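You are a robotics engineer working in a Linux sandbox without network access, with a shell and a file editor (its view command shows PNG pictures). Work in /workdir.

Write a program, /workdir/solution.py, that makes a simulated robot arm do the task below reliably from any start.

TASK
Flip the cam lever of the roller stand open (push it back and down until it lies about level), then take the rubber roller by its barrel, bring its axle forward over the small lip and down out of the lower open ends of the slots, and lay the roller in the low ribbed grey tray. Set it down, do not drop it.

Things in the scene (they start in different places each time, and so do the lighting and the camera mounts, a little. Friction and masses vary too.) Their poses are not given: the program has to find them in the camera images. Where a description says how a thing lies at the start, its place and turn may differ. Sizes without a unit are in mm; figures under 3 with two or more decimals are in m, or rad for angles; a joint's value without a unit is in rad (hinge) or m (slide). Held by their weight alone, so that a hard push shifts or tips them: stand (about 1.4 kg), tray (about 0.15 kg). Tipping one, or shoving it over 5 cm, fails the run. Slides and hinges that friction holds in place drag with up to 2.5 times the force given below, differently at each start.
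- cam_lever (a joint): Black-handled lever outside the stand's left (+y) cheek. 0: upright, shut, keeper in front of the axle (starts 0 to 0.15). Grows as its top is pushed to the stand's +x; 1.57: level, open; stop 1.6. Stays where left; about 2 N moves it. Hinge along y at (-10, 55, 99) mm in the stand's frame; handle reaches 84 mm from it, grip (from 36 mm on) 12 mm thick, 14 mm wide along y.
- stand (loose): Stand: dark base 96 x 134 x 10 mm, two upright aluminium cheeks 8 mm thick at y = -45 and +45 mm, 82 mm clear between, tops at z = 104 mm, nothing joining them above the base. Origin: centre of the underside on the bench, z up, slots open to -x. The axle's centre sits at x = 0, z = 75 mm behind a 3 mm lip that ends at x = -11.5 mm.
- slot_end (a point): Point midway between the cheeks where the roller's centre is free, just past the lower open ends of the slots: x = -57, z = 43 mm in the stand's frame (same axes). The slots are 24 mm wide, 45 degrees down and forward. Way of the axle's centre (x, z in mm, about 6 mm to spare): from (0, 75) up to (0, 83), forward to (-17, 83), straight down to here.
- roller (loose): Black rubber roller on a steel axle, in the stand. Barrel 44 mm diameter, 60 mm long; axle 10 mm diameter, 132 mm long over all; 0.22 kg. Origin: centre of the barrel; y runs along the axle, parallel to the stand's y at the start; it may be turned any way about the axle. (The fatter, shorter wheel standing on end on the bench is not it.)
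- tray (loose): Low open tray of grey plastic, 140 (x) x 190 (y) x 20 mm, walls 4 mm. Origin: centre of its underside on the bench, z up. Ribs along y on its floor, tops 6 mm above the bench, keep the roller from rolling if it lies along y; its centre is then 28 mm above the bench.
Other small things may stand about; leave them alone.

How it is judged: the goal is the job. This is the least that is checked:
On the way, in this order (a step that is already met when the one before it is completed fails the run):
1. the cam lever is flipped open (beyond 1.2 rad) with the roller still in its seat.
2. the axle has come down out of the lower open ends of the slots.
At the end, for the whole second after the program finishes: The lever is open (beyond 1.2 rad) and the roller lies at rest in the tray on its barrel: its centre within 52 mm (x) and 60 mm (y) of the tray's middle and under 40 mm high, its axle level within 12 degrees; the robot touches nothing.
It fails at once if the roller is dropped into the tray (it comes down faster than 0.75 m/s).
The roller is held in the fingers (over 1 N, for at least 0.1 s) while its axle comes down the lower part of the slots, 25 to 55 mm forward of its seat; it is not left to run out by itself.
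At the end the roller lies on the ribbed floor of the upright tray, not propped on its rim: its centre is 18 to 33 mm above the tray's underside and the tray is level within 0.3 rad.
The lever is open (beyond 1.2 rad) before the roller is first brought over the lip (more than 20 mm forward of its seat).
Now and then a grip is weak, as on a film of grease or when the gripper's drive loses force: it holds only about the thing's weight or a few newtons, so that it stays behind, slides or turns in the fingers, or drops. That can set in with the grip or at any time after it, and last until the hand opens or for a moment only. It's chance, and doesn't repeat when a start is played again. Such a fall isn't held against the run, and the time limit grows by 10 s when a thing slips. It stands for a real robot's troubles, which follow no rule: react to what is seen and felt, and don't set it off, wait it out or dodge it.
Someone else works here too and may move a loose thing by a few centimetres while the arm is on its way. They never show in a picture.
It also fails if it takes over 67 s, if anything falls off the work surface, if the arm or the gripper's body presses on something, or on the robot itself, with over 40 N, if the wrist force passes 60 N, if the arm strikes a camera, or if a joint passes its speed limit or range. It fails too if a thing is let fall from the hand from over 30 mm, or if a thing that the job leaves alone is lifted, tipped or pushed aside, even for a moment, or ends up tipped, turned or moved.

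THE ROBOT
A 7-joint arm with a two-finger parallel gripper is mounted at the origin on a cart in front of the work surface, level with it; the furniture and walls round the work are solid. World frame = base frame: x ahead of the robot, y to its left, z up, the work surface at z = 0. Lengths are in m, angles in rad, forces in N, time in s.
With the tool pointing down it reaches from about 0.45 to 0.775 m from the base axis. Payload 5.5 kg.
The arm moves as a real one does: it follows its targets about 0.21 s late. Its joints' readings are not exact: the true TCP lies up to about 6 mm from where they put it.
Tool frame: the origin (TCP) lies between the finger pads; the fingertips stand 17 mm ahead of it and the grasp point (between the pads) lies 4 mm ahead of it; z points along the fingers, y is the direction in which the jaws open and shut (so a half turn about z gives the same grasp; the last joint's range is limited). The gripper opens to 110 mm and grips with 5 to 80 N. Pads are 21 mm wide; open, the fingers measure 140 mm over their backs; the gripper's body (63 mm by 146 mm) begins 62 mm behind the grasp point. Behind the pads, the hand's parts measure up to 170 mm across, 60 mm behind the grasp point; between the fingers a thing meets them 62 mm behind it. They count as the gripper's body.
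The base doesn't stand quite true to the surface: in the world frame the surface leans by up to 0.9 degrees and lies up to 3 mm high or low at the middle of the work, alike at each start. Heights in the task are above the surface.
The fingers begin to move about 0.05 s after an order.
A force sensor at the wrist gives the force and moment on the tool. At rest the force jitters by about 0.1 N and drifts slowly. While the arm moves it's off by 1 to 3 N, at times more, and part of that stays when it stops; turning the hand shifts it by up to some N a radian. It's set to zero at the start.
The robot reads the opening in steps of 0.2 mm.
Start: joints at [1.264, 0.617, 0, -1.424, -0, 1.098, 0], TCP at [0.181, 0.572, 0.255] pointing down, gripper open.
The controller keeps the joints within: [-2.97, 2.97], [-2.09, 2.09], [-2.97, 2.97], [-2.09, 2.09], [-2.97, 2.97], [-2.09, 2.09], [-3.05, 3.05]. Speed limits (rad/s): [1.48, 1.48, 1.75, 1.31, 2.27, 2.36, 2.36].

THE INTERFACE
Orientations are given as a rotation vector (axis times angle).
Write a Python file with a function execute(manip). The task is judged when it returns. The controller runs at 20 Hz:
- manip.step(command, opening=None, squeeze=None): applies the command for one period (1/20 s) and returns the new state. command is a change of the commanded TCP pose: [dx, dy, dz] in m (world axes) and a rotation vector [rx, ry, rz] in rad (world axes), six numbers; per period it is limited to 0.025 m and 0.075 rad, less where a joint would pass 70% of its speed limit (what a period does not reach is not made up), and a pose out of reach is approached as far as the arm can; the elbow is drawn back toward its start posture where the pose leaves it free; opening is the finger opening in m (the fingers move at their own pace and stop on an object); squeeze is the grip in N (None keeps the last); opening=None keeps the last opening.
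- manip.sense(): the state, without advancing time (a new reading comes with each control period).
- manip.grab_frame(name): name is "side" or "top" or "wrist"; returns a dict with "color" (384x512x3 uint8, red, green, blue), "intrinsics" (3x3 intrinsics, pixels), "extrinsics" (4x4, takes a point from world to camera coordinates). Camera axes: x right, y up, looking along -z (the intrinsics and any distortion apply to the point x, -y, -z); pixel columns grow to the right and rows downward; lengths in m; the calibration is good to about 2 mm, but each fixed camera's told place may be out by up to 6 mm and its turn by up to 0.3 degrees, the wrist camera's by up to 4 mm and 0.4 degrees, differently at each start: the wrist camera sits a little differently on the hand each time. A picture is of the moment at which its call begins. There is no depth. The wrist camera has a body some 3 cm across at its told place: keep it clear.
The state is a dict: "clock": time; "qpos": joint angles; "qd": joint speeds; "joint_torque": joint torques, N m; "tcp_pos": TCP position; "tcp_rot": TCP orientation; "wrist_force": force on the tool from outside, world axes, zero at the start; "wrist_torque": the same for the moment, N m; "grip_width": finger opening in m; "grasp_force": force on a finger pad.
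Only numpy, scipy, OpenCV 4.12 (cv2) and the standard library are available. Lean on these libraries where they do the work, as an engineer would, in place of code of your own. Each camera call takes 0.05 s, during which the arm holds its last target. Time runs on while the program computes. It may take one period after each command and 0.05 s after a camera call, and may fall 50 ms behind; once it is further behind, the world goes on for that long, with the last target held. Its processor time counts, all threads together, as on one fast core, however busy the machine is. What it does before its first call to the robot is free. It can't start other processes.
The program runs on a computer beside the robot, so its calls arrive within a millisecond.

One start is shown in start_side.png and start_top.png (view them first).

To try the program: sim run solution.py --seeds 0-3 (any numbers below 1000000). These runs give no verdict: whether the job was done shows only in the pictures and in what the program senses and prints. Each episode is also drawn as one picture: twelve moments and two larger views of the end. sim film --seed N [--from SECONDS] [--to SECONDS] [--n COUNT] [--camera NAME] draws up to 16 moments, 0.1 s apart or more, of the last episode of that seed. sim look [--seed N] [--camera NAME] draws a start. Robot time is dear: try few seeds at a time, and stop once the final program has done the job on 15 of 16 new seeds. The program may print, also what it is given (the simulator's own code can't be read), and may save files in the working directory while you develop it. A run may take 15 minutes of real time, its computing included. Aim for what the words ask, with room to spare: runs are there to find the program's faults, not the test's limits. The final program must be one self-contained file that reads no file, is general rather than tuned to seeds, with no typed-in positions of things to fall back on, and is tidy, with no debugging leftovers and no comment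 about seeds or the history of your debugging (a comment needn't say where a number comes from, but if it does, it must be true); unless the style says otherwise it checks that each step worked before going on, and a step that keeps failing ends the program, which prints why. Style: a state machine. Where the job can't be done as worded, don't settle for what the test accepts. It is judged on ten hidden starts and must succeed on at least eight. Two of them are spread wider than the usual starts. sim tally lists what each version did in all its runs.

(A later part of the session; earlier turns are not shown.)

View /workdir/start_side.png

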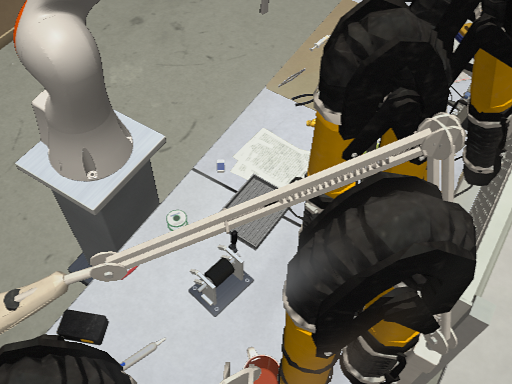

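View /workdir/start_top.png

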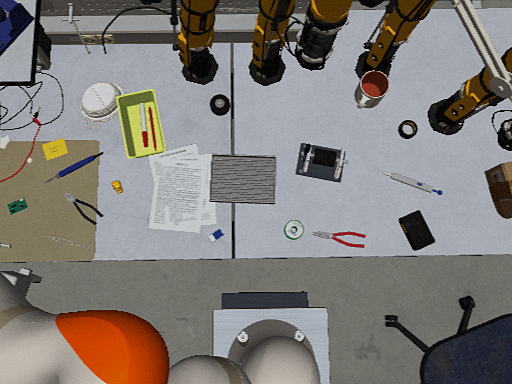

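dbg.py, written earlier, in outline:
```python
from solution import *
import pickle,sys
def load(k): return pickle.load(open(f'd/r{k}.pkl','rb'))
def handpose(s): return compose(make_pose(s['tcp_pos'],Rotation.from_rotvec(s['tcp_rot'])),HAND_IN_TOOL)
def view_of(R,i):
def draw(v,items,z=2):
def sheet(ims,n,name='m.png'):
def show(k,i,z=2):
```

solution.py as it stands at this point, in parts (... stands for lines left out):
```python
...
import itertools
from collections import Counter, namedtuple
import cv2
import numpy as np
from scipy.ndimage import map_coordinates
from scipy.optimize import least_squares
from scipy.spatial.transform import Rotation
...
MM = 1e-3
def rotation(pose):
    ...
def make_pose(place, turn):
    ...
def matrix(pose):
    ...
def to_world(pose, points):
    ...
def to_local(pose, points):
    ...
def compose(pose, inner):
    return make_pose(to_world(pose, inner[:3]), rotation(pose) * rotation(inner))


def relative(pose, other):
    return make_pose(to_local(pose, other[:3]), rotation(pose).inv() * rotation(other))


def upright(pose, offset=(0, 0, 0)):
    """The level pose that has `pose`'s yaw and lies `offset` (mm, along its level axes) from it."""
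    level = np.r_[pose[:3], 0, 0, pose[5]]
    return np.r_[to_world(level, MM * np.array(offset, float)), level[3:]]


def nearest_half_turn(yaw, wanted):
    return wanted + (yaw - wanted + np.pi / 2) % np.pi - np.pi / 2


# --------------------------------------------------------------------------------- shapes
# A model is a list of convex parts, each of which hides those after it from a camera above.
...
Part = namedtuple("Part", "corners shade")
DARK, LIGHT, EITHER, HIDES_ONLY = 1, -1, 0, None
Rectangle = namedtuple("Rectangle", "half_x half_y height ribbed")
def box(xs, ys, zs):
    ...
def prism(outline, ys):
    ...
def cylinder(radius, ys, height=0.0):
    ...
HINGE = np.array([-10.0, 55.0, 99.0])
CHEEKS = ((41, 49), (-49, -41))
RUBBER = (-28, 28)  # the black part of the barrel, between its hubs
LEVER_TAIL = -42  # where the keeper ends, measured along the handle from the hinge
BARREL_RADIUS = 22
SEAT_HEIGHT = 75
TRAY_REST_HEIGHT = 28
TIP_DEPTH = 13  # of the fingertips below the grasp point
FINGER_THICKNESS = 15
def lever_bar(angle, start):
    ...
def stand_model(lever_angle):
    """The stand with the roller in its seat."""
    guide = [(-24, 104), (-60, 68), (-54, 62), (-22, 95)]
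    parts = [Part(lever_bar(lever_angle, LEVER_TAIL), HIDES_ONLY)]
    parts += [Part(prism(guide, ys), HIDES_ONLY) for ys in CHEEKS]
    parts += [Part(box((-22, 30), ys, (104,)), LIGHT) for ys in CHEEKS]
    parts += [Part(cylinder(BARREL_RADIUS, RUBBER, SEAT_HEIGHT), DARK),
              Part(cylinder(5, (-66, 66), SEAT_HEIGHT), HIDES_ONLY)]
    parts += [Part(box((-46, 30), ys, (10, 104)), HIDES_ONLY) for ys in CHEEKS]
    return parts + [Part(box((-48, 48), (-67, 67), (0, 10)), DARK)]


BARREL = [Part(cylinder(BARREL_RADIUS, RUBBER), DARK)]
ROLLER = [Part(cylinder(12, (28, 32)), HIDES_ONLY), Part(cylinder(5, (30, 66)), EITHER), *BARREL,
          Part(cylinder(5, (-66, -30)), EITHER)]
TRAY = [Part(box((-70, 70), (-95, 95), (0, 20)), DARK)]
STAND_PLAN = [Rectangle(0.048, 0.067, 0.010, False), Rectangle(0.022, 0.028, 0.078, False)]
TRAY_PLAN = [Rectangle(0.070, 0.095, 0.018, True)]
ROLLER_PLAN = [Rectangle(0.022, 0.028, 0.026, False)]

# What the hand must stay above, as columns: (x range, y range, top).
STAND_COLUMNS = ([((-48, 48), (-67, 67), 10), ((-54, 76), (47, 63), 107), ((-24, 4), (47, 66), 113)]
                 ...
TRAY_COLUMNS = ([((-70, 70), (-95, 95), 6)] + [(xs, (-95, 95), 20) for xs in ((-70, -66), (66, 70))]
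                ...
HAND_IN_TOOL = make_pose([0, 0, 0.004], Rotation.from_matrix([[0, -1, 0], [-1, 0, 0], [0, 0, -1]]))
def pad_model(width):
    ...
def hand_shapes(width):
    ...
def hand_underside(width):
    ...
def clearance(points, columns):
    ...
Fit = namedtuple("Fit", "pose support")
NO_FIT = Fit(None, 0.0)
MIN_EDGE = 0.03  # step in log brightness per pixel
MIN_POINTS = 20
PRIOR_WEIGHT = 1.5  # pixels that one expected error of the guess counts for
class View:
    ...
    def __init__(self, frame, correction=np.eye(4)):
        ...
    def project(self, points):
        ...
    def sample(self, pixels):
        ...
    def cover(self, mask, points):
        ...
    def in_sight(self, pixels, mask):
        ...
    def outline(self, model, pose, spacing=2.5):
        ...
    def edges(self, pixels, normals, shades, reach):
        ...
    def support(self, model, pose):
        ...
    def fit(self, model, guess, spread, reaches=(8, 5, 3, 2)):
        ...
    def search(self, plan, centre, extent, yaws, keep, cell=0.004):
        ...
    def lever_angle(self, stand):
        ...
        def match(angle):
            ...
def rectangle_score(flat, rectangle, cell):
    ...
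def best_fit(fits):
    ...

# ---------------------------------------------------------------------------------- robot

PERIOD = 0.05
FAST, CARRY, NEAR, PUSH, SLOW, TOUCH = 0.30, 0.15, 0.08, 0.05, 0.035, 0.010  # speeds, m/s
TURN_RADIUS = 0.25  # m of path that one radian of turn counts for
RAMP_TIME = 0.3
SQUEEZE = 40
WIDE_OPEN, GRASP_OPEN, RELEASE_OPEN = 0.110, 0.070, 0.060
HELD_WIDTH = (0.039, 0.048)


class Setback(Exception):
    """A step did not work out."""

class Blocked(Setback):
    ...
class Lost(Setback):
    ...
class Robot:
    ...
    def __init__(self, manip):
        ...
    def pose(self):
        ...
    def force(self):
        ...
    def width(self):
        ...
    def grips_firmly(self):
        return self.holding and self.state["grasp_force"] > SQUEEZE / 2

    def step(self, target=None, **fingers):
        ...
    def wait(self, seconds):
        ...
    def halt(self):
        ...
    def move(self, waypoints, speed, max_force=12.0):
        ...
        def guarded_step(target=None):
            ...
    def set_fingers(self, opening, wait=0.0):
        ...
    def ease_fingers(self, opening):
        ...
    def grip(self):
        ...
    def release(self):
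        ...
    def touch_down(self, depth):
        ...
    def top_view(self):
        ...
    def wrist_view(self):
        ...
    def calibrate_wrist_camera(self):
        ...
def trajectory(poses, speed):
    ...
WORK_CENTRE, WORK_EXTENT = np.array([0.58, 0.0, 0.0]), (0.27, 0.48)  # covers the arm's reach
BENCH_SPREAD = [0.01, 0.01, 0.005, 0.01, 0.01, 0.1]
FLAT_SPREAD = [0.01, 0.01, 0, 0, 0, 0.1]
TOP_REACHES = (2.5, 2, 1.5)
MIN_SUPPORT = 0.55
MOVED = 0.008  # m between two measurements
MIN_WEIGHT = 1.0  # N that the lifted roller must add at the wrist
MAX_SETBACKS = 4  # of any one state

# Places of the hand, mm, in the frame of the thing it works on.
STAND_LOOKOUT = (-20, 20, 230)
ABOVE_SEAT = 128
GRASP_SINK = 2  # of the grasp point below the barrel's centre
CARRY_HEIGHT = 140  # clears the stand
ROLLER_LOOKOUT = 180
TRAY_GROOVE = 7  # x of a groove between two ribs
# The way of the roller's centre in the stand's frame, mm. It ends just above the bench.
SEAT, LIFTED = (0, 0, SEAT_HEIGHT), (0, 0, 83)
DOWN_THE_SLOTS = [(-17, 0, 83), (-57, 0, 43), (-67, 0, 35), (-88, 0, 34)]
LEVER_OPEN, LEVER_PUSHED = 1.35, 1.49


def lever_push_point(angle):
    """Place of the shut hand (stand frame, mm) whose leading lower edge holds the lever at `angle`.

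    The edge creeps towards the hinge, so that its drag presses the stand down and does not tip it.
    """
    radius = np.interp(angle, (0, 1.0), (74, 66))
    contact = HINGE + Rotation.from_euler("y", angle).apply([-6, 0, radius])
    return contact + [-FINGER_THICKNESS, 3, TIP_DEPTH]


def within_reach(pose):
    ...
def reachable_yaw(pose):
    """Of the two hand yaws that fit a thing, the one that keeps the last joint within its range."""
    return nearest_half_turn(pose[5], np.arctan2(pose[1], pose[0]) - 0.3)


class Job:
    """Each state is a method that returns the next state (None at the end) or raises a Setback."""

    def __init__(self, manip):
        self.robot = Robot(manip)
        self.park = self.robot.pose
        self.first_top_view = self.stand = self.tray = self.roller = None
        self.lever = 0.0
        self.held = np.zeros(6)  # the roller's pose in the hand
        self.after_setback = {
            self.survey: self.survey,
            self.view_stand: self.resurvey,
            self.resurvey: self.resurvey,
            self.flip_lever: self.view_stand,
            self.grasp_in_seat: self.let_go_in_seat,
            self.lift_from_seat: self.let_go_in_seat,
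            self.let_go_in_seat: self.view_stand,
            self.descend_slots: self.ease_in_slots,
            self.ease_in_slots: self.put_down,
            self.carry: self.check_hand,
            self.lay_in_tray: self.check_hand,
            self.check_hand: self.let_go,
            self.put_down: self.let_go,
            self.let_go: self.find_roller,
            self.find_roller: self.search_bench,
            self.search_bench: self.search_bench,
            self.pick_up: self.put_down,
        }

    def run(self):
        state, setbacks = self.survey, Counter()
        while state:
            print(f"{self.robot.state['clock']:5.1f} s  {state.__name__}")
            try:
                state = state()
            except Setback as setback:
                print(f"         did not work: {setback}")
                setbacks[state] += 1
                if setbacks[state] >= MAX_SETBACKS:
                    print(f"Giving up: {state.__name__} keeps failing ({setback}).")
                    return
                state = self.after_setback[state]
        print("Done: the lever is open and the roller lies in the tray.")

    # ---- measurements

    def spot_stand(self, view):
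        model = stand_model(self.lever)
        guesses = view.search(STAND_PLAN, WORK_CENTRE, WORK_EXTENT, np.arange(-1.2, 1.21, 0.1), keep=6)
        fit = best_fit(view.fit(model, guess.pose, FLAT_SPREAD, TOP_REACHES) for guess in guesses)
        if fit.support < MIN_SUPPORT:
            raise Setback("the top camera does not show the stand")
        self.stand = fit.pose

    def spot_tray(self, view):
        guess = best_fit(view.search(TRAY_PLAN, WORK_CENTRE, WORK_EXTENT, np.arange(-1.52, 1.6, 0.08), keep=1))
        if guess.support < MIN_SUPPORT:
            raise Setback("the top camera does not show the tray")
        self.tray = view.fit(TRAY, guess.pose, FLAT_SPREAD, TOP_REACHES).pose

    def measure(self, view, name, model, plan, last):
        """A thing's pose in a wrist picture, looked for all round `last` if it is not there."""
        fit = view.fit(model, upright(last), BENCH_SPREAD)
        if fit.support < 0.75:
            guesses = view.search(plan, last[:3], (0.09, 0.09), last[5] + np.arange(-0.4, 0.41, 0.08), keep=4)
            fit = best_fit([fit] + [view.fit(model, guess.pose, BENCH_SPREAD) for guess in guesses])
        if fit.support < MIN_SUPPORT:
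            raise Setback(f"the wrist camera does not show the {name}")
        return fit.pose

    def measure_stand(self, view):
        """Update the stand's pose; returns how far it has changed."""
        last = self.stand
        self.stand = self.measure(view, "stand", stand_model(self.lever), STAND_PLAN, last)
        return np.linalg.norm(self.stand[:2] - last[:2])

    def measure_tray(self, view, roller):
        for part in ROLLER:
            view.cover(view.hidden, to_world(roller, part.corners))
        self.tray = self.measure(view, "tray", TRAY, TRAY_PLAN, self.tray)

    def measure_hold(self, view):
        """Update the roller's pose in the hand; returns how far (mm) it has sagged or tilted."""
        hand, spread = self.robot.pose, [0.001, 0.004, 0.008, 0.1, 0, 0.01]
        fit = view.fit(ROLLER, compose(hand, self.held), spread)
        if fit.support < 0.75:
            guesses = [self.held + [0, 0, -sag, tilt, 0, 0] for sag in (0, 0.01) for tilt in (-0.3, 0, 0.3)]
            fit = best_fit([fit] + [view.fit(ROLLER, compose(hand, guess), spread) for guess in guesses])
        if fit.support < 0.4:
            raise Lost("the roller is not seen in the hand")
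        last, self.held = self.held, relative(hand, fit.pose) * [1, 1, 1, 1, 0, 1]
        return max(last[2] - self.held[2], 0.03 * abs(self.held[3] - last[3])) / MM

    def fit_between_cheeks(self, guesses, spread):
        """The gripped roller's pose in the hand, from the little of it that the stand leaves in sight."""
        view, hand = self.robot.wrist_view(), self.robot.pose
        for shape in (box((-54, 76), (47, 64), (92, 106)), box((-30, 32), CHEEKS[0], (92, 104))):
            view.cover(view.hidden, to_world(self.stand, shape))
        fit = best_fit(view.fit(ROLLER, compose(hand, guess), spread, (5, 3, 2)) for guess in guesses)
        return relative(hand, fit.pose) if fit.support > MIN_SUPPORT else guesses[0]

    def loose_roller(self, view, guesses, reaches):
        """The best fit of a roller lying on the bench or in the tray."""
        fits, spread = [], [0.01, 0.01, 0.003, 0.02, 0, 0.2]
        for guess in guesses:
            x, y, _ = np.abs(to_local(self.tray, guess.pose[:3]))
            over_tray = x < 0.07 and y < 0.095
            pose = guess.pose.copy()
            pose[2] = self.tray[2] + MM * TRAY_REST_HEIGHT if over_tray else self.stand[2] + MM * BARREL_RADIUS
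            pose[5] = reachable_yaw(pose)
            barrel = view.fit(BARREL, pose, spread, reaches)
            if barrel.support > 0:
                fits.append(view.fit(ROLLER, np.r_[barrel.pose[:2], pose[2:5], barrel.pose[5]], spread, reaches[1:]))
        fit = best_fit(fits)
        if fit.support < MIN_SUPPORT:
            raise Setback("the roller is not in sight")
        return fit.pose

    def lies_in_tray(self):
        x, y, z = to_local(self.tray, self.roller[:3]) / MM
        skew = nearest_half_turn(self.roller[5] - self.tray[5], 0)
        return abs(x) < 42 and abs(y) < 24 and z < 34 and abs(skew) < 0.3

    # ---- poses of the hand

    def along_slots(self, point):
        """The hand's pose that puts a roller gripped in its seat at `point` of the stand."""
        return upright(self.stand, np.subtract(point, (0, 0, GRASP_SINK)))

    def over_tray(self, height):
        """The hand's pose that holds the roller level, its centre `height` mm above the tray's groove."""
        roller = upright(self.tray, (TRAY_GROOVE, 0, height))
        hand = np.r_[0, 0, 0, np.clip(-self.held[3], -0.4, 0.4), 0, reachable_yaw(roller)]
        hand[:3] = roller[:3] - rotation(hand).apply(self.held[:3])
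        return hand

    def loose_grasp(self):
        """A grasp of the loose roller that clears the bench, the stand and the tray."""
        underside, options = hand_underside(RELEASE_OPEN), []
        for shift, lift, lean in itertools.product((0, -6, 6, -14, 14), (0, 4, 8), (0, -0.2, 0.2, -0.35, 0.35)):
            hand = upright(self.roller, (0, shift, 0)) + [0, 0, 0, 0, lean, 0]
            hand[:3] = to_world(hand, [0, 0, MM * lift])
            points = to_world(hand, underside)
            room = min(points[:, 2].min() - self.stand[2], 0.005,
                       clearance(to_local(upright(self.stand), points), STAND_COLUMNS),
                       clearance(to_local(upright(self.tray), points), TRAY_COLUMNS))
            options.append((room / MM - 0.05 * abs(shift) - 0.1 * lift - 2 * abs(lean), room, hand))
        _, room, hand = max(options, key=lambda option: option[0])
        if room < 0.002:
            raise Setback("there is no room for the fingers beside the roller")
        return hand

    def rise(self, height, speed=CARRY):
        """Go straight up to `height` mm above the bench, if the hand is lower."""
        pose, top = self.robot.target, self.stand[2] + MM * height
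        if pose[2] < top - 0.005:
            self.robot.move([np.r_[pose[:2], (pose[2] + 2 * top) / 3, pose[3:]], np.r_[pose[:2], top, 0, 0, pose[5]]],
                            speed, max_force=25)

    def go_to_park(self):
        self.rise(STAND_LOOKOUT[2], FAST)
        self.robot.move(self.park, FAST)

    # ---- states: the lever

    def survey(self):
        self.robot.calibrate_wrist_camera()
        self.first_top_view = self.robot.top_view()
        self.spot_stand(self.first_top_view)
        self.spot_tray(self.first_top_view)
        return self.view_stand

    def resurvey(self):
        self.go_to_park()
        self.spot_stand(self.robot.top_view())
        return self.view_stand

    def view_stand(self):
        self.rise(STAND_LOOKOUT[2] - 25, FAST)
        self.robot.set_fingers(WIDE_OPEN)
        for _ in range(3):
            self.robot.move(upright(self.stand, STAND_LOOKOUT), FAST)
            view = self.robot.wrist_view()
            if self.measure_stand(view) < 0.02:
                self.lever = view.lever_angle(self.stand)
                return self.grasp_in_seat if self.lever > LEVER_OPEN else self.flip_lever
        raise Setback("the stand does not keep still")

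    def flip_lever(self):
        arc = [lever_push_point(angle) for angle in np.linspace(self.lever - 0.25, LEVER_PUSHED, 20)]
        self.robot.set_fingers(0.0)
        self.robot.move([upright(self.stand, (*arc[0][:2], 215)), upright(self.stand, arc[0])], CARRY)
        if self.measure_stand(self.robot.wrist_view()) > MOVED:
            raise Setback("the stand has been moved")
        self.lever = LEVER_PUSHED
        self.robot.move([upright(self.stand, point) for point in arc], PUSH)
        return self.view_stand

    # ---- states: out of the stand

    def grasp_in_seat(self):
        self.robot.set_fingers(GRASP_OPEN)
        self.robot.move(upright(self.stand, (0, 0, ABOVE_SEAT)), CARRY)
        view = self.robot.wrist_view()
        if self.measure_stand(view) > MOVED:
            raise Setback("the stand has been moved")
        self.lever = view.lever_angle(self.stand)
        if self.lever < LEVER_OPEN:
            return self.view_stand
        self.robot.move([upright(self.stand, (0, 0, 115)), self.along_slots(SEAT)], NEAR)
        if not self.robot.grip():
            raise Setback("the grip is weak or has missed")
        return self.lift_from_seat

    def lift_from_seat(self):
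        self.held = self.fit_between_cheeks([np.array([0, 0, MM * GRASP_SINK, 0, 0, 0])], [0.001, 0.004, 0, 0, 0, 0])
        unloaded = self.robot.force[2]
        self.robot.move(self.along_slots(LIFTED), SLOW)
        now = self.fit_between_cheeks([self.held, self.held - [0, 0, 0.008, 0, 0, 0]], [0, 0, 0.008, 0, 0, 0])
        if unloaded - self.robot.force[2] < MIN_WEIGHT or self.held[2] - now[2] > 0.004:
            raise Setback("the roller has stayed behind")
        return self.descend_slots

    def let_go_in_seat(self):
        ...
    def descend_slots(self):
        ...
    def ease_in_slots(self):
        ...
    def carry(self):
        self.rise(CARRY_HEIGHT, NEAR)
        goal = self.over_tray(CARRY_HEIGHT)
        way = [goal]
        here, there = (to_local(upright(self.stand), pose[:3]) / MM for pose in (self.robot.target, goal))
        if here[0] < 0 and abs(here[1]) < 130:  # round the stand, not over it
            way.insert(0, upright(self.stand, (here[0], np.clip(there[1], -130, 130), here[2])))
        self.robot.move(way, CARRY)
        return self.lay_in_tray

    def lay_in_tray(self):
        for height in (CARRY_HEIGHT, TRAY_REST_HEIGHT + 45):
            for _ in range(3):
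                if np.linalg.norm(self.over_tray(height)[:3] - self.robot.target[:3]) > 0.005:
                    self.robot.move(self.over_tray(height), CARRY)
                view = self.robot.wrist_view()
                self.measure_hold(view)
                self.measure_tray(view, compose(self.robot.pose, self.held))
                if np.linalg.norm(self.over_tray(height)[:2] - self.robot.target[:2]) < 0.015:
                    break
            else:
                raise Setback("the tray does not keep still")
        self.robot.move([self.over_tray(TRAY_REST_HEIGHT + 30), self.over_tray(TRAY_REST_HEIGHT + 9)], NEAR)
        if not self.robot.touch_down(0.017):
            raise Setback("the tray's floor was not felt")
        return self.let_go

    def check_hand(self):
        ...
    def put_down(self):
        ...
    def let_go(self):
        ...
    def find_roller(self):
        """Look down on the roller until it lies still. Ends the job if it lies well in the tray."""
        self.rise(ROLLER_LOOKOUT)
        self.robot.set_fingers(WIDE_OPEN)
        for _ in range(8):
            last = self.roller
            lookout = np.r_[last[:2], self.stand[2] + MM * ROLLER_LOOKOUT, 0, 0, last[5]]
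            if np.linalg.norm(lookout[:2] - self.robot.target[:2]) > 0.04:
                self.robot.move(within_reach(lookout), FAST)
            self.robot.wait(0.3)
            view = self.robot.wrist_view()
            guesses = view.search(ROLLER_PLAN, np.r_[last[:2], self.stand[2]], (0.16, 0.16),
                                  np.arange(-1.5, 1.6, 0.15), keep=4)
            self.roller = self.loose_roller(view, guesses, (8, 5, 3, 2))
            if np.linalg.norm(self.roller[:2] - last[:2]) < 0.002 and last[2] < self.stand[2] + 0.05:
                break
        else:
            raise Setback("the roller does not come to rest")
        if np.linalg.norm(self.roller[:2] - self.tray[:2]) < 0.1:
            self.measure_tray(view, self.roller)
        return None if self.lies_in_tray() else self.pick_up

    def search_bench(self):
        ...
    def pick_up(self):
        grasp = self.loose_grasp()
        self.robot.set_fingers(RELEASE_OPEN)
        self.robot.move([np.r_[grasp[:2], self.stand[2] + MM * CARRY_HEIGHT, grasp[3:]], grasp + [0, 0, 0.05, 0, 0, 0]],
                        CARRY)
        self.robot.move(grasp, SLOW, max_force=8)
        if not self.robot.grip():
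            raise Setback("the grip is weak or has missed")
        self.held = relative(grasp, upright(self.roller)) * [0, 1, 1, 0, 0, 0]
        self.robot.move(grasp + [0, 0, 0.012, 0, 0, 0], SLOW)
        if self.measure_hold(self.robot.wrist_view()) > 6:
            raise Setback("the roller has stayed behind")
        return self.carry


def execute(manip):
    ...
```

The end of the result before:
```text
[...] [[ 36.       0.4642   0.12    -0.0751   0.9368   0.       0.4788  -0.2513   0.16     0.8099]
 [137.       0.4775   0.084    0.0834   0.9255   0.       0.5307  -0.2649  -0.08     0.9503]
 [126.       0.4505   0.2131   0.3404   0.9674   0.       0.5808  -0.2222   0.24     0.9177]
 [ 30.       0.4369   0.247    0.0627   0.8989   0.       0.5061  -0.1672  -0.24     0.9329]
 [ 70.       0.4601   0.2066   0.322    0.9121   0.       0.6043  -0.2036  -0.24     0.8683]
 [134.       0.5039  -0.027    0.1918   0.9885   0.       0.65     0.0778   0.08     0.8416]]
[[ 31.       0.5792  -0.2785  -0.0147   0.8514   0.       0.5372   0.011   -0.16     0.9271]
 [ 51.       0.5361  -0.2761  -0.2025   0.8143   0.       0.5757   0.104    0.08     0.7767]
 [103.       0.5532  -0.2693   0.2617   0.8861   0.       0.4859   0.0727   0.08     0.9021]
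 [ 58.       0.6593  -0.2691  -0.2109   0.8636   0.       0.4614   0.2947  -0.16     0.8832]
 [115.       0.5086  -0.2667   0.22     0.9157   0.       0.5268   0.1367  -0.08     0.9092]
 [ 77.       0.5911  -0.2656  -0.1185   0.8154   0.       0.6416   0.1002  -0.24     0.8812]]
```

```bash
cd /workdir; python3 dbg.py 2:9 2:10 3:9 3:10 2:12 3:11; python3 -c "
from dbg import *
p=None
for s,c,o in load(3)['steps']:
    g=(round(s['grasp_force']),round(s['grip_width']*1e3,1))
    if g!=p and 13<s['clock']<29: print(round(s['clock'],2),g,s['wrist_force'].round(1))
    p=g
steps(3,27.5,28.7)"
```

View /workdir/m.png

```text
13.47 (0, 67.5) [0.2 0.3 0.3]
13.53 (0, 64.0) [0.3 0.4 0.1]
13.57 (0, 60.4) [0.2 0.4 0.3]
13.62 (0, 56.5) [0.4 0.4 0.2]
13.68 (0, 52.7) [0.3 0.4 0.3]
13.72 (0, 48.8) [0.3 0.4 0.3]
13.78 (0, 45.0) [-0.4  0.3  0.5]
13.82 (40, 43.4) [-0.6  0.2  0.5]
15.28 (36, 43.4) [ 0.3  0.8 -2.5]
15.32 (32, 43.4) [ 0.6  0.4 -2.7]
28.52 (0, 44.8) [0.1 0.  0.2]
28.57 (0, 46.6) [0.4 0.  0.2]
28.62 (0, 48.6) [0.4 0.1 0.1]
28.68 (0, 50.6) [0.4 0.1 0.1]
28.73 (0, 52.7) [0.2 0.1 0.1]
28.77 (0, 54.8) [0.3 0.  0. ]
28.82 (0, 56.9) [0.4 0.1 0. ]
28.88 (0, 58.8) [ 0.3  0.1 -0. ]
28.93 (0, 59.7) [0.3 0.1 0.1]
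28.98 (0, 59.9) [0.4 0.1 0.2]
27.52 [554.2 189.8  31.3] [ 0.   0.  -0.5] [ 0.2 -0.1 -2.1] [ 0.13 -0.02 -0.01] 43.4 31.9
27.57 [554.1 189.8  30.7] [ 0.   0.  -0.5] [ 0.2  0.3 -2.1] [ 0.12 -0.01  0.  ] 43.4 31.9
27.62 [554.2 189.8  30.2] [ 0.   0.  -0.5] [ 0.3  0.2 -2. ] [ 0.13 -0.02  0.  ] 43.4 31.9
27.68 [554.2 189.8  29.7] [ 0.   0.  -0.5] [ 0.4 -0.1 -1.8] [ 0.13 -0.01  0.  ] 43.4 31.9
27.73 [554.2 189.8  29.2] [ 0.   0.  -0.5] [ 0.3  0.3 -2.2] [ 0.12 -0.02  0.01] 43.4 31.9
27.77 [554.2 189.9  28.8] [ 0.   0.  -0.5] [-0.   0.2 -1.9] [ 0.14 -0.02  0.  ] 43.4 31.9
27.82 [554.2 189.8  28.3] [ 0.   0.  -0.5] [-0.1  0.3 -1.7] [ 0.12 -0.    0.01] 43.4 31.9
27.88 [554.2 189.8  27.7] [ 0.   0.  -0.5] [ 0.1  0.2 -2.3] [ 0.13 -0.01  0.  ] 43.4 31.9
27.93 [554.2 189.8  27.3] [ 0.   0.  -0.5] [-0.1  0.1 -0.9] [ 0.1  -0.    0.01] 43.4 31.9
27.98 [554.2 189.8  26.7] [ 0.   0.  -0.5] [-0.1 -0.1 -1.1] [ 0.08  0.04 -0.  ] 43.4 31.9
28.02 [554.2 189.8  26.3] [ 0.   0.  -0.5] [-0.   0.2 -1. ] [0.07 0.04 0.  ] 43.4 31.9
28.07 [554.2 189.8  25.8] [ 0.   0.  -0.5] [-1.3  0.   3.4] [ 0.02  0.29 -0.01] 43.4 31.9
28.12 [554.1 189.9  25.3] [-0.1 -0.1  1.9] [-1.2  0.3  3.7] [ 0.04  0.31 -0.01] 43.4 31.9
28.18 [554.1 189.8  25. ] [0. 0. 0.] [-1.1  0.3  3. ] [ 0.08  0.25 -0.01] 43.4 31.9
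28.23 [554.1 189.8  25.1] [0. 0. 0.] [-0.3  0.5 -0.6] [0.15 0.13 0.01] 43.4 31.9
28.27 [554.1 189.9  25.2] [0. 0. 0.] [ 0.3 -0.1 -2.2] [ 0.12 -0.01  0.  ] 43.4 31.9
28.32 [554.2 189.8  25.4] [0. 0. 0.] [ 0.4  0.  -2. ] [ 0.13 -0.02 -0.  ] 43.4 31.9
28.38 [554.1 189.8  25.5] [0. 0. 0.] [ 0.4  0.1 -2.1] [ 0.13 -0.01  0.  ] 43.4 31.9
28.43 [554.1 189.8  25.6] [0. 0. 0.] [ 0.3 -0.  -2. ] [ 0.13 -0.01  0.  ] 43.4 31.9
28.48 [554.1 189.8  25.6] [0. 0. 0.] [ 0.5  0.1 -2. ] [ 0.14 -0.01  0.  ] 43.4 31.9
28.52 [554.1 189.8  25.7] [0. 0. 0.] [0.1 0.  0.2] [ 0.11 -0.    0.  ] 44.8 0.0
28.57 [554.1 189.8  25.7] [0. 0. 0.] [0.4 0.  0.2] [ 0.1 -0.  -0. ] 46.6 0.0
28.62 [554.1 189.8  25.7] [0. 0. 0.] [0.4 0.1 0.1] [ 0.1  -0.01 -0.  ] 48.6 0.0
28.68 [554.2 189.9  25.8] [0. 0. 0.] [0.4 0.1 0.1] [ 0.1 -0.   0. ] 50.6 0.0
```

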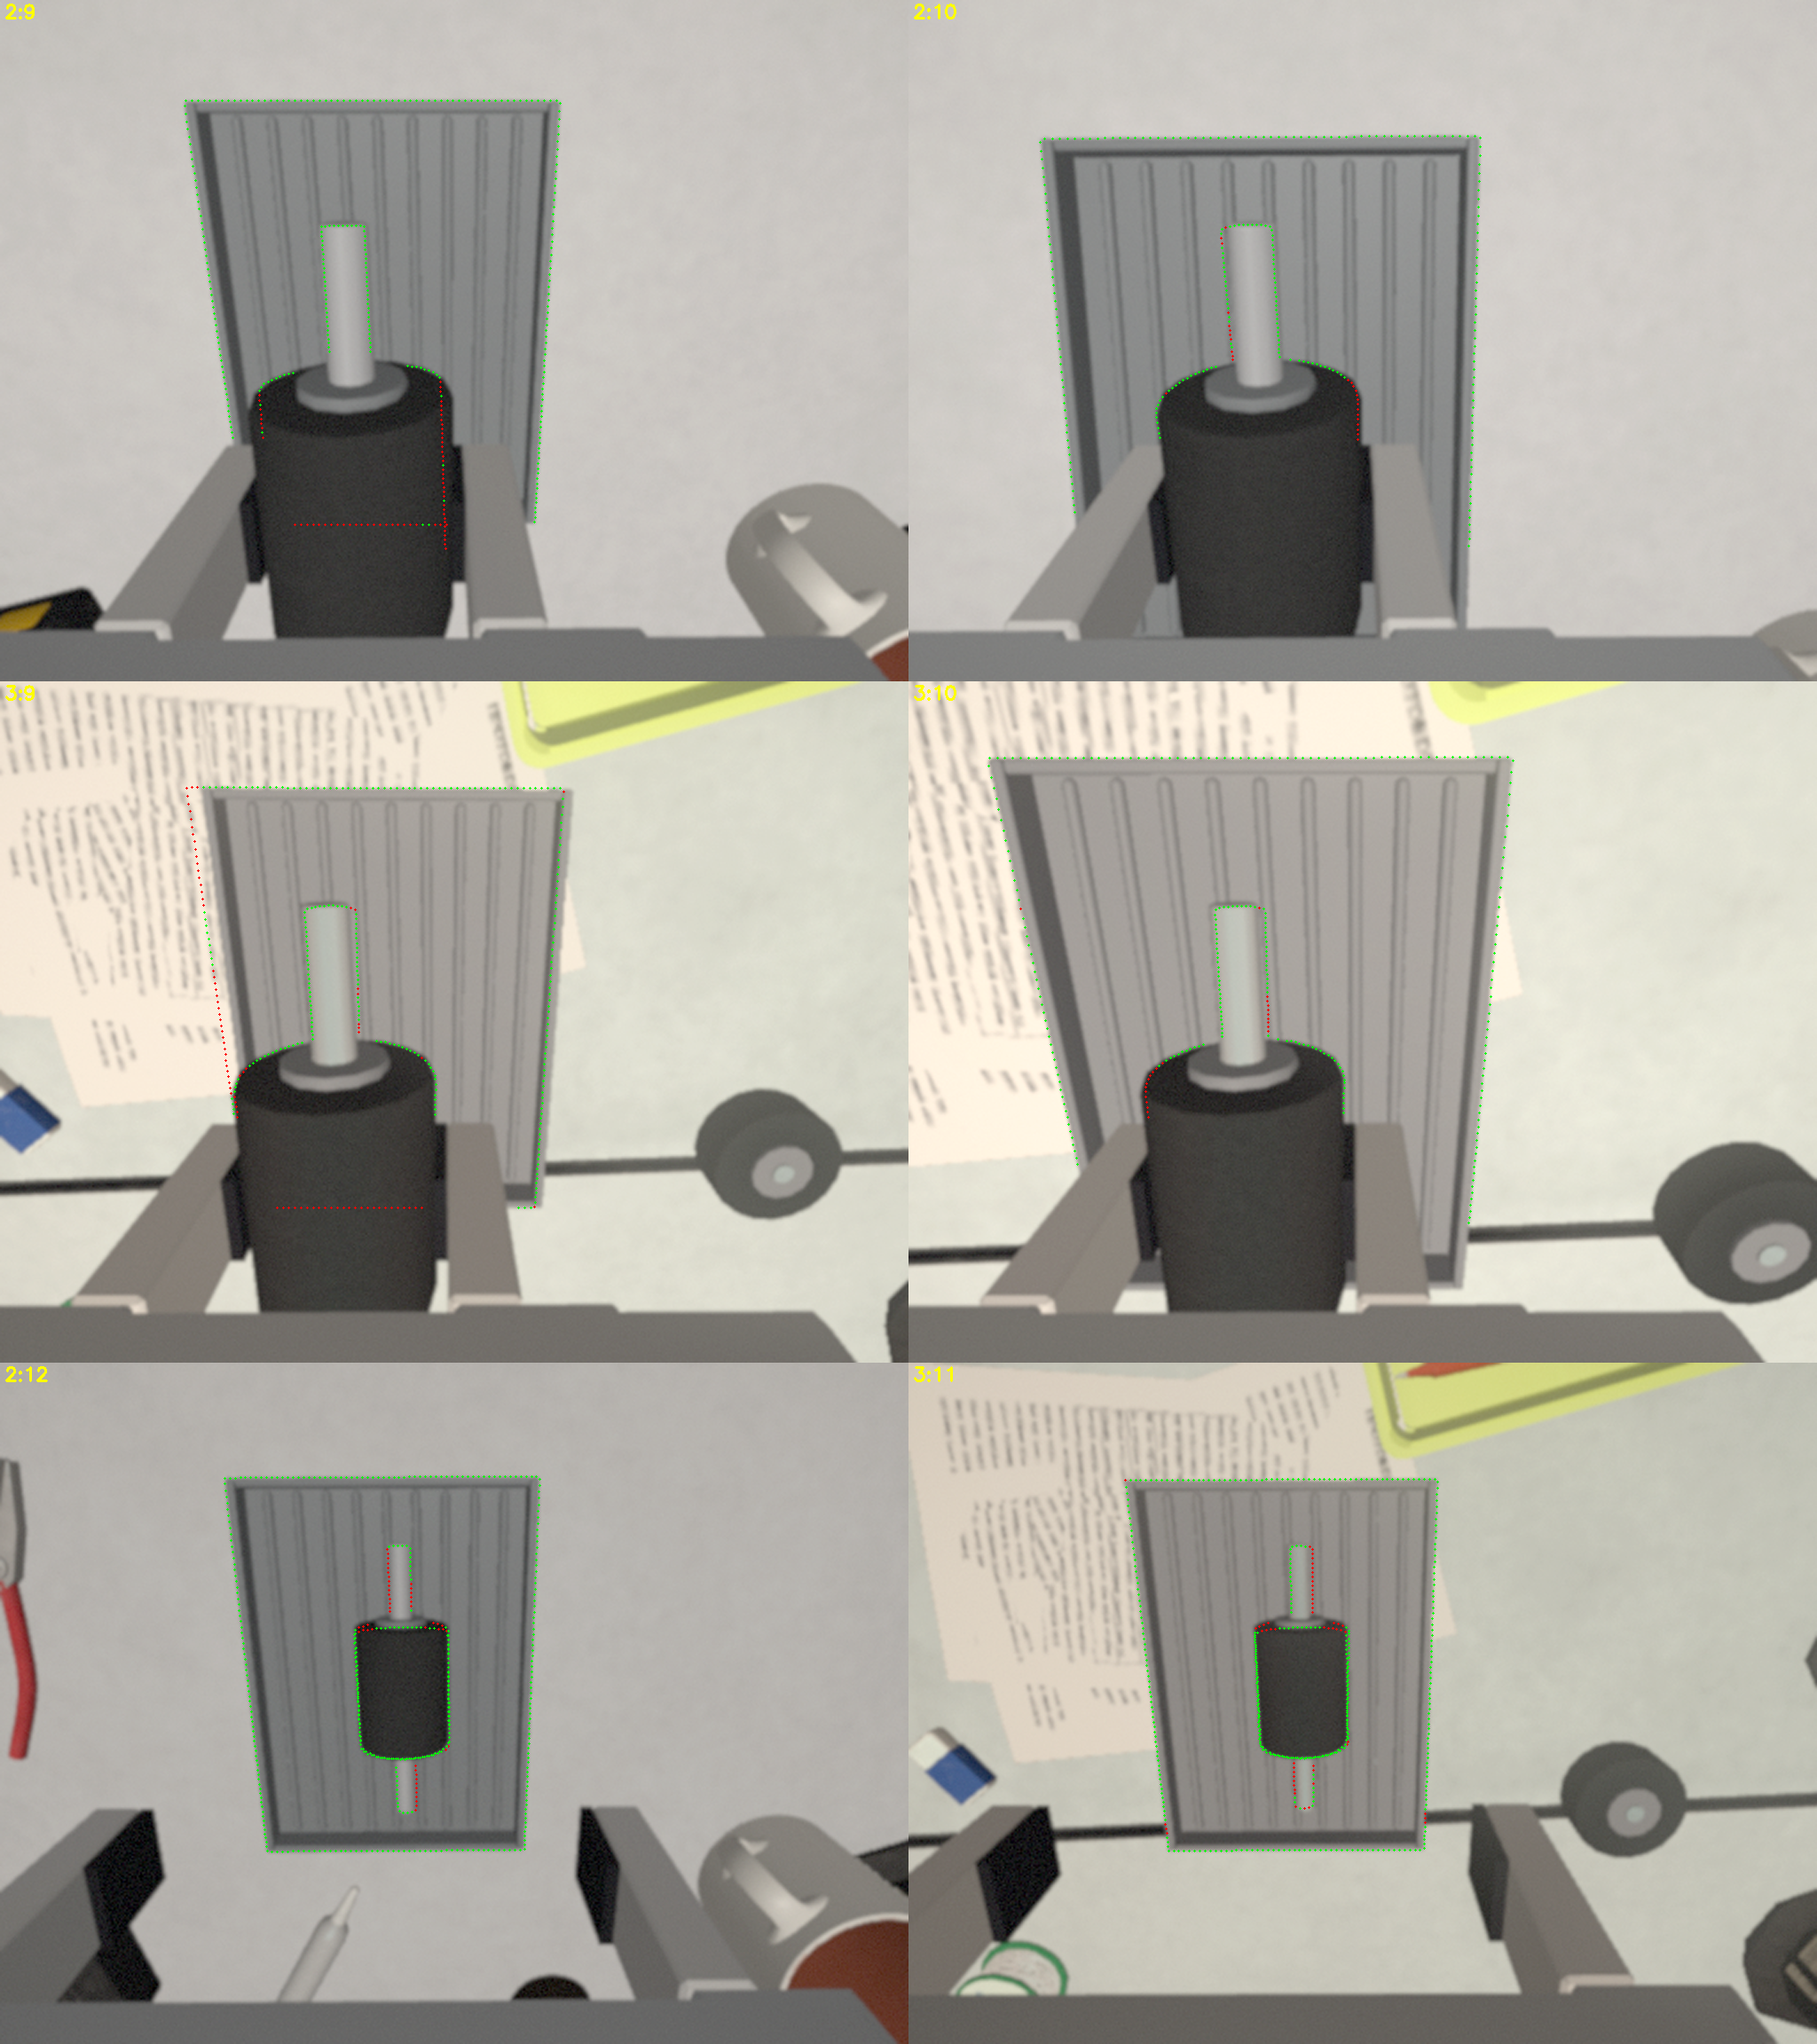

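```bash
cd /workdir; python3 - <<'E'
s=open('solution.py').read()
def rep(a,b):
    global s
    assert s.count(a)==1,(s.count(a),a)
    s=s.replace(a,b)
def between(a,b,new):
    global s
    i=s.index(a);j=s.index(b,i);s=s[:i]+new+s[j:]
between('def upright(','def nearest_half','''def upright(pose):
    return np.r_[pose[:3], 0, 0, pose[5]]


def shifted(pose, offset):
    """The pose moved by `offset` (mm) along its own axes."""
    return np.r_[to_world(pose, MM * np.array(offset, float)), pose[3:]]


''')
rep('''TRAY = [Part''','''HELD_ROLLER = [Part(cylinder(5, (31, 66)), HIDES_ONLY), Part(cylinder(12, (28, 31)), LIGHT), *BARREL]
TRAY = [Part''')
rep("0.110, 0.070, 0.060","0.110, 0.070, 0.058")
rep("SQUEEZE = 40\n","SQUEEZE, WEAK_SQUEEZE = 40, 10\n")
rep("> SQUEEZE / 2","> WEAK_SQUEEZE")
rep("GRASP_SINK = 2  # of the grasp point below the barrel's centre\n","")
rep("TRAY_GROOVE = 7 ","TRAY_GROOVE = -7 ")
rep("LEVER_OPEN, LEVER_PUSHED = 1.35, 1.49","LEVER_OPEN, LEVER_PUSHED = 1.33, 1.50")
between('def lever_push_point','class Job','''def wrist_place(hand):
    return to_world(hand, [0, 0, WRIST_LENGTH])


def leaned(pose):
    """The hand at `pose`, leaning about the axle's direction as far as the wrist needs to stay in its zone."""
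    x, y, yaw = pose[0], pose[1], pose[5]
    back = max(x - WRIST_MAX_X, 0) / max(np.cos(yaw), 0.3)
    out = max(WRIST_MIN_RADIUS - np.hypot(x, y), 0) / max(np.cos(yaw - np.arctan2(y, x)), 0.3)
    return np.r_[pose[:3], 0, np.clip((out - back) / WRIST_LENGTH, -MAX_LEAN, MAX_LEAN), yaw]


def aloft(pose):
    """The pose nearest to `pose` in which the raised hand clears what hangs over the bench."""
    x = min(pose[0], np.interp(pose[2], (0.07, 0.19), (0.74, WRIST_MAX_X)))
    y = max(pose[1], np.interp(pose[2], (0.14, 0.22), (-0.36, -0.25)))
    return leaned(np.r_[x, y, pose[2:]])


def reachable_yaw(pose):
    """Of the two hand yaws that fit a thing, the one that keeps the last joint within its range."""
    return nearest_half_turn(pose[5], np.arctan2(pose[1], pose[0]) - 0.3)


def lever_push_pose(stand, angle):
    """The pose of the open hand in which the tip of its far finger holds the lever at `angle`.

    The tip creeps towards the hinge, so that its drag presses the stand down and does not tip it.
    """
    handle = Rotation.from_euler("y", angle)
    radius = np.interp(angle, (0, 1.0), (74, 66))
    contact = shifted(stand, HINGE + handle.apply([-6, 3, radius]))
    normal = rotation(stand).apply(handle.apply([-1, 0, 0]))
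    tip_edges = MM * np.array([[WIDE_OPEN / MM / 2 + depth, 0, -TIP_DEPTH] for depth in (FINGER_THICKNESS, 0)])
    hand = leaned(shifted(contact, -tip_edges[0] / MM))
    outer, inner = rotation(hand).apply(tip_edges)
    return np.r_[contact[:3] - outer + max((outer - inner) @ normal, 0) * normal, hand[3:]]


''')
rep('''# Places of the hand, mm''','''# The wrist's zone. Machines hang over the back of the bench from x = 0.73 m and a lamp over its
# right end; near the base the elbow runs into its limit.
WRIST_LENGTH = 0.271  # from the grasp point to the wrist's centre
WRIST_MAX_X, WRIST_MIN_RADIUS, MAX_LEAN = 0.62, 0.43, 0.4

# Places of the hand, mm''')
rep("if fit.support < 0.75:\n            guesses = view.search","if fit.support < 0.9:\n            guesses = view.search")
between('''        hand, spread = self.robot.pose, [0.001''','''        if fit.support < 0.4''','''        hand, spread = self.robot.pose, [0.001, 0.004, 0.008, 0.1, 0, 0]
        fit = view.fit(HELD_ROLLER, compose(hand, self.held), spread, (5, 3, 2))
        if fit.support < 0.75:
            guesses = [self.held + [0, 0, -sag, tilt, 0, 0] for sag in (0, 0.01) for tilt in (-0.3, 0, 0.3)]
            fit = best_fit([fit] + [view.fit(HELD_ROLLER, compose(hand, guess), spread) for guess in guesses])
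''')
between('    def along_slots','    def loose_grasp','''    def hand_for(self, roller):
        """The hand's pose that holds the roller level at the pose `roller`."""
        hand = leaned(roller)
        turn = rotation(hand) * Rotation.from_euler("x", np.clip(-self.held[3], -0.4, 0.4))
        return make_pose(roller[:3] - turn.apply(self.held[:3]), turn)

    def along_slots(self, point):
        """The hand's pose that puts a roller gripped in its seat at `point` of the stand."""
        return shifted(leaned(shifted(self.stand, point)), (0, 0, -self.grasp_depth()))

    def grasp_depth(self):
        """How far (mm) below the barrel's centre to grip: less, if a leaning finger must clear the tray's ribs."""
        return np.interp(abs(leaned(self.tray)[4]), (0.05, 0.35), (2, -6))

    def over_tray(self, height):
        """The hand's pose that holds the roller with its centre `height` mm above the tray's groove."""
        roller = shifted(upright(self.tray), (TRAY_GROOVE, 0, height))
        roller[5] = reachable_yaw(roller)
        return self.hand_for(aloft(roller))

''')
between('''        for shift, lift, lean in''','''            options.append''','''        for shift, lift, lean in itertools.product((0, -6, 6, -14, 14), (0, 4, 8), np.arange(-0.36, 0.37, 0.09)):
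            hand = shifted(upright(self.roller) + [0, 0, 0, 0, lean, 0], (0, shift, lift))
            points, wrist = to_world(hand, underside), wrist_place(hand)
            room = min(0.005, points[:, 2].min() - self.stand[2],
                       WRIST_MAX_X + 0.015 - wrist[0], np.hypot(*wrist[:2]) - WRIST_MIN_RADIUS + 0.015,
                       clearance(to_local(upright(self.stand), points), STAND_COLUMNS),
                       clearance(to_local(upright(self.tray), points), TRAY_COLUMNS))
''')
between('    def rise(','    # ---- states: the lever','''    def rise(self, height, speed=CARRY):
        """Back off along the fingers and go up to `height` mm above the bench, if the hand is lower."""
        pose, top = self.robot.target, self.stand[2] + MM * height
        if pose[2] < top - 0.005:
            first = shifted(pose, (0, 0, min(40, (top - pose[2]) / MM / 2)))
            self.robot.move([first, aloft(np.r_[first[:2], top, first[3:]])], speed, max_force=25)

    def travel(self, goal):
        """Move the raised hand to `goal`, in a bow round the base if the way leads close by it."""
        middle = (self.robot.target + goal) / 2
        if np.linalg.norm(goal[:2] - middle[:2]) > 0.15:
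            middle[:2] *= max(1, 0.5 / np.hypot(*middle[:2]))
        self.robot.move([middle, goal], FAST)

    def go_to_park(self):
        self.rise(ABOVE_LEVER, FAST)
        self.travel(self.park)

''')
rep("ABOVE_SEAT = 128\n","ABOVE_LEVER = 215\nABOVE_SEAT = 128\n")
between('    def view_stand','    # ---- states: out of','''    def view_stand(self):
        self.rise(ABOVE_LEVER, FAST)
        self.robot.set_fingers(WIDE_OPEN)
        for _ in range(3):
            self.travel(aloft(shifted(self.stand, STAND_LOOKOUT)))
            view = self.robot.wrist_view()
            if self.measure_stand(view) < 0.02:
                self.lever = view.lever_angle(self.stand)
                return self.grasp_in_seat if self.lever > LEVER_OPEN else self.flip_lever
        raise Setback("the stand does not keep still")

    def flip_lever(self):
        angles = np.linspace(self.lever - 0.25, LEVER_PUSHED, 20)
        start = lever_push_pose(self.stand, angles[0])
        self.robot.move([np.r_[start[:2], self.robot.target[2], start[3:]], start], CARRY)
        if self.measure_stand(self.robot.wrist_view()) > MOVED:
            raise Setback("the stand has been moved")
        self.lever = LEVER_PUSHED
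        self.robot.move([lever_push_pose(self.stand, angle) for angle in angles], PUSH)
        return self.view_stand

''')
rep("self.robot.move(upright(self.stand, (0, 0, ABOVE_SEAT)), CARRY)","self.robot.move(aloft(shifted(self.stand, (0, 0, ABOVE_SEAT))), CARRY)")
rep("[upright(self.stand, (0, 0, 115)), self.along_slots(SEAT)]","[shifted(self.along_slots(SEAT), (0, 0, 40)), self.along_slots(SEAT)]")
rep('''        self.held = self.fit_between_cheeks([np.array([0, 0, MM * GRASP_SINK, 0, 0, 0])], [0.001, 0.004, 0, 0, 0, 0])
''','''        expected = np.array([0, 0, MM * self.grasp_depth(), 0, 0, 0])
        self.held = self.fit_between_cheeks([expected], [0.001, 0.004, 0, 0, 0, 0])
''')
rep("upright(self.stand, (here[0], np.clip(there[1], -130, 130), here[2]))","aloft(shifted(upright(self.stand), (here[0], np.clip(there[1], -130, 130), here[2])))")
rep('''        self.robot.move([self.over_tray(TRAY_REST_HEIGHT + 30), self.over_tray(TRAY_REST_HEIGHT + 9)], NEAR)''','''        self.robot.move([self.over_tray(TRAY_REST_HEIGHT + gap) for gap in (30, 8)], NEAR)''')
rep("touch_down(0.017)","touch_down(0.016)")
rep('''            lookout = np.r_[last[:2], self.stand[2] + MM * ROLLER_LOOKOUT, 0, 0, last[5]]
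''','''            lookout = aloft(np.r_[last[:2], self.stand[2] + MM * ROLLER_LOOKOUT, last[3:]])
''')
rep("self.robot.move(within_reach(lookout), FAST)","self.travel(lookout)")
between('''        self.robot.move([np.r_[grasp[:2]''','''        self.robot.move(grasp, SLOW''','''        near = shifted(grasp, (0, 0, 45))
        self.robot.move([aloft(np.r_[near[:2], self.stand[2] + MM * CARRY_HEIGHT, near[3:]]),
                         near + [0, 0, 0.03, 0, 0, 0], near], CARRY)
''')
rep("self.robot.move(grasp + [0, 0, 0.012, 0, 0, 0], SLOW)","self.robot.move(shifted(grasp, (0, 0, 12)), SLOW)")
open('solution.py','w').write(s)
E
cat > t5.py <<'E'
from dbg import *
import solution
for r,y in ((11,31),(12,31),(12,30),(13,31),(12.5,31)):
  M=[Part(cylinder(5, (y, 66)), HIDES_ONLY), Part(cylinder(r, (28, y)), LIGHT), *BARREL];ims=[];print(r,y)
  for k,i in ((2,8),(2,9),(2,10),(3,8),(3,9),(3,10)):
    R=load(k);v=view_of(R,i);h=handpose(R['frames'][i][2])
    F=v.fit(M,compose(h,np.array([0,.0015,.002,0,0,0])),[0.001, 0.004, 0.008, 0.1, 0, 0],(5,3,2));print('  ',(relative(h,F.pose)*1e3).round(1),round(F.support,2))
    ims.append(draw(v,[(M,F.pose)],4)[700:1200,480:1120])
  if (r,y)==(12,31): sheet(ims,3)
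E
python3 t5.py
```

View /workdir/m.png

```text
11 31
   [ 0.   2.9  2.2 37.7  0.   0. ] 0.61
   [ 0.   3.   2.3 59.5  0.  -0. ] 0.61
   [ 0.   3.4  2.7 29.7 -0.   0. ] 0.58
   [ -0.1   3.4   2.8 -29.3   0.    0. ] 0.76
   [ -0.1   3.3   2.7 -26.7   0.    0. ] 0.77
   [ -0.2   3.3   2.6 -26.1   0.   -0. ] 0.78
12 31
   [ 0.   3.   2.2 31.7  0.   0. ] 0.65
   [ 0.   3.2  2.5 42.1  0.  -0. ] 0.69
   [ 0.1  3.6  3.  16.6 -0.   0. ] 0.72
   [-0.1  2.7  1.6 24.1  0.   0. ] 0.7
   [-0.1  2.6  1.5 31.1  0.  -0. ] 0.69
   [-0.1  2.8  1.8 14.7  0.   0. ] 0.66
12 30
   [ 0.1  2.5  1.5 78.6  0.   0. ] 0.59
   [ 0.1  3.   2.2 58.2  0.  -0. ] 0.62
   [ 0.   3.4  2.7 21.2  0.   0. ] 0.64
   [-0.1  2.6  1.6 25.8  0.   0. ] 0.65
   [-0.1  2.6  1.5 30.5  0.   0. ] 0.64
   [-0.2  2.4  1.2 43.6  0.   0. ] 0.62
13 31
   [ 0.   2.7  1.8 56.4  0.   0. ] 0.66
   [-0.   3.2  2.7 39.2  0.   0. ] 0.68
   [ 0.   3.3  2.6 38.3  0.   0. ] 0.61
   [-0.1  2.3  1.2 59.2  0.   0. ] 0.63
   [-0.1  2.4  1.3 49.6  0.   0. ] 0.63
   [-0.2  2.5  1.5 27.5  0.   0. ] 0.58
12.5 31
   [ 0.   2.8  2.  40.8  0.   0. ] 0.63
   [ 0.1  3.2  2.5 46.4  0.  -0. ] 0.69
   [ 0.1  3.2  2.5 43.6 -0.   0. ] 0.64
   [-0.1  2.7  1.8 15.5  0.   0. ] 0.64
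   [-0.1  2.4  1.2 45.   0.   0. ] 0.68
   [-0.2  2.5  1.4 35.1  0.   0. ] 0.64
```

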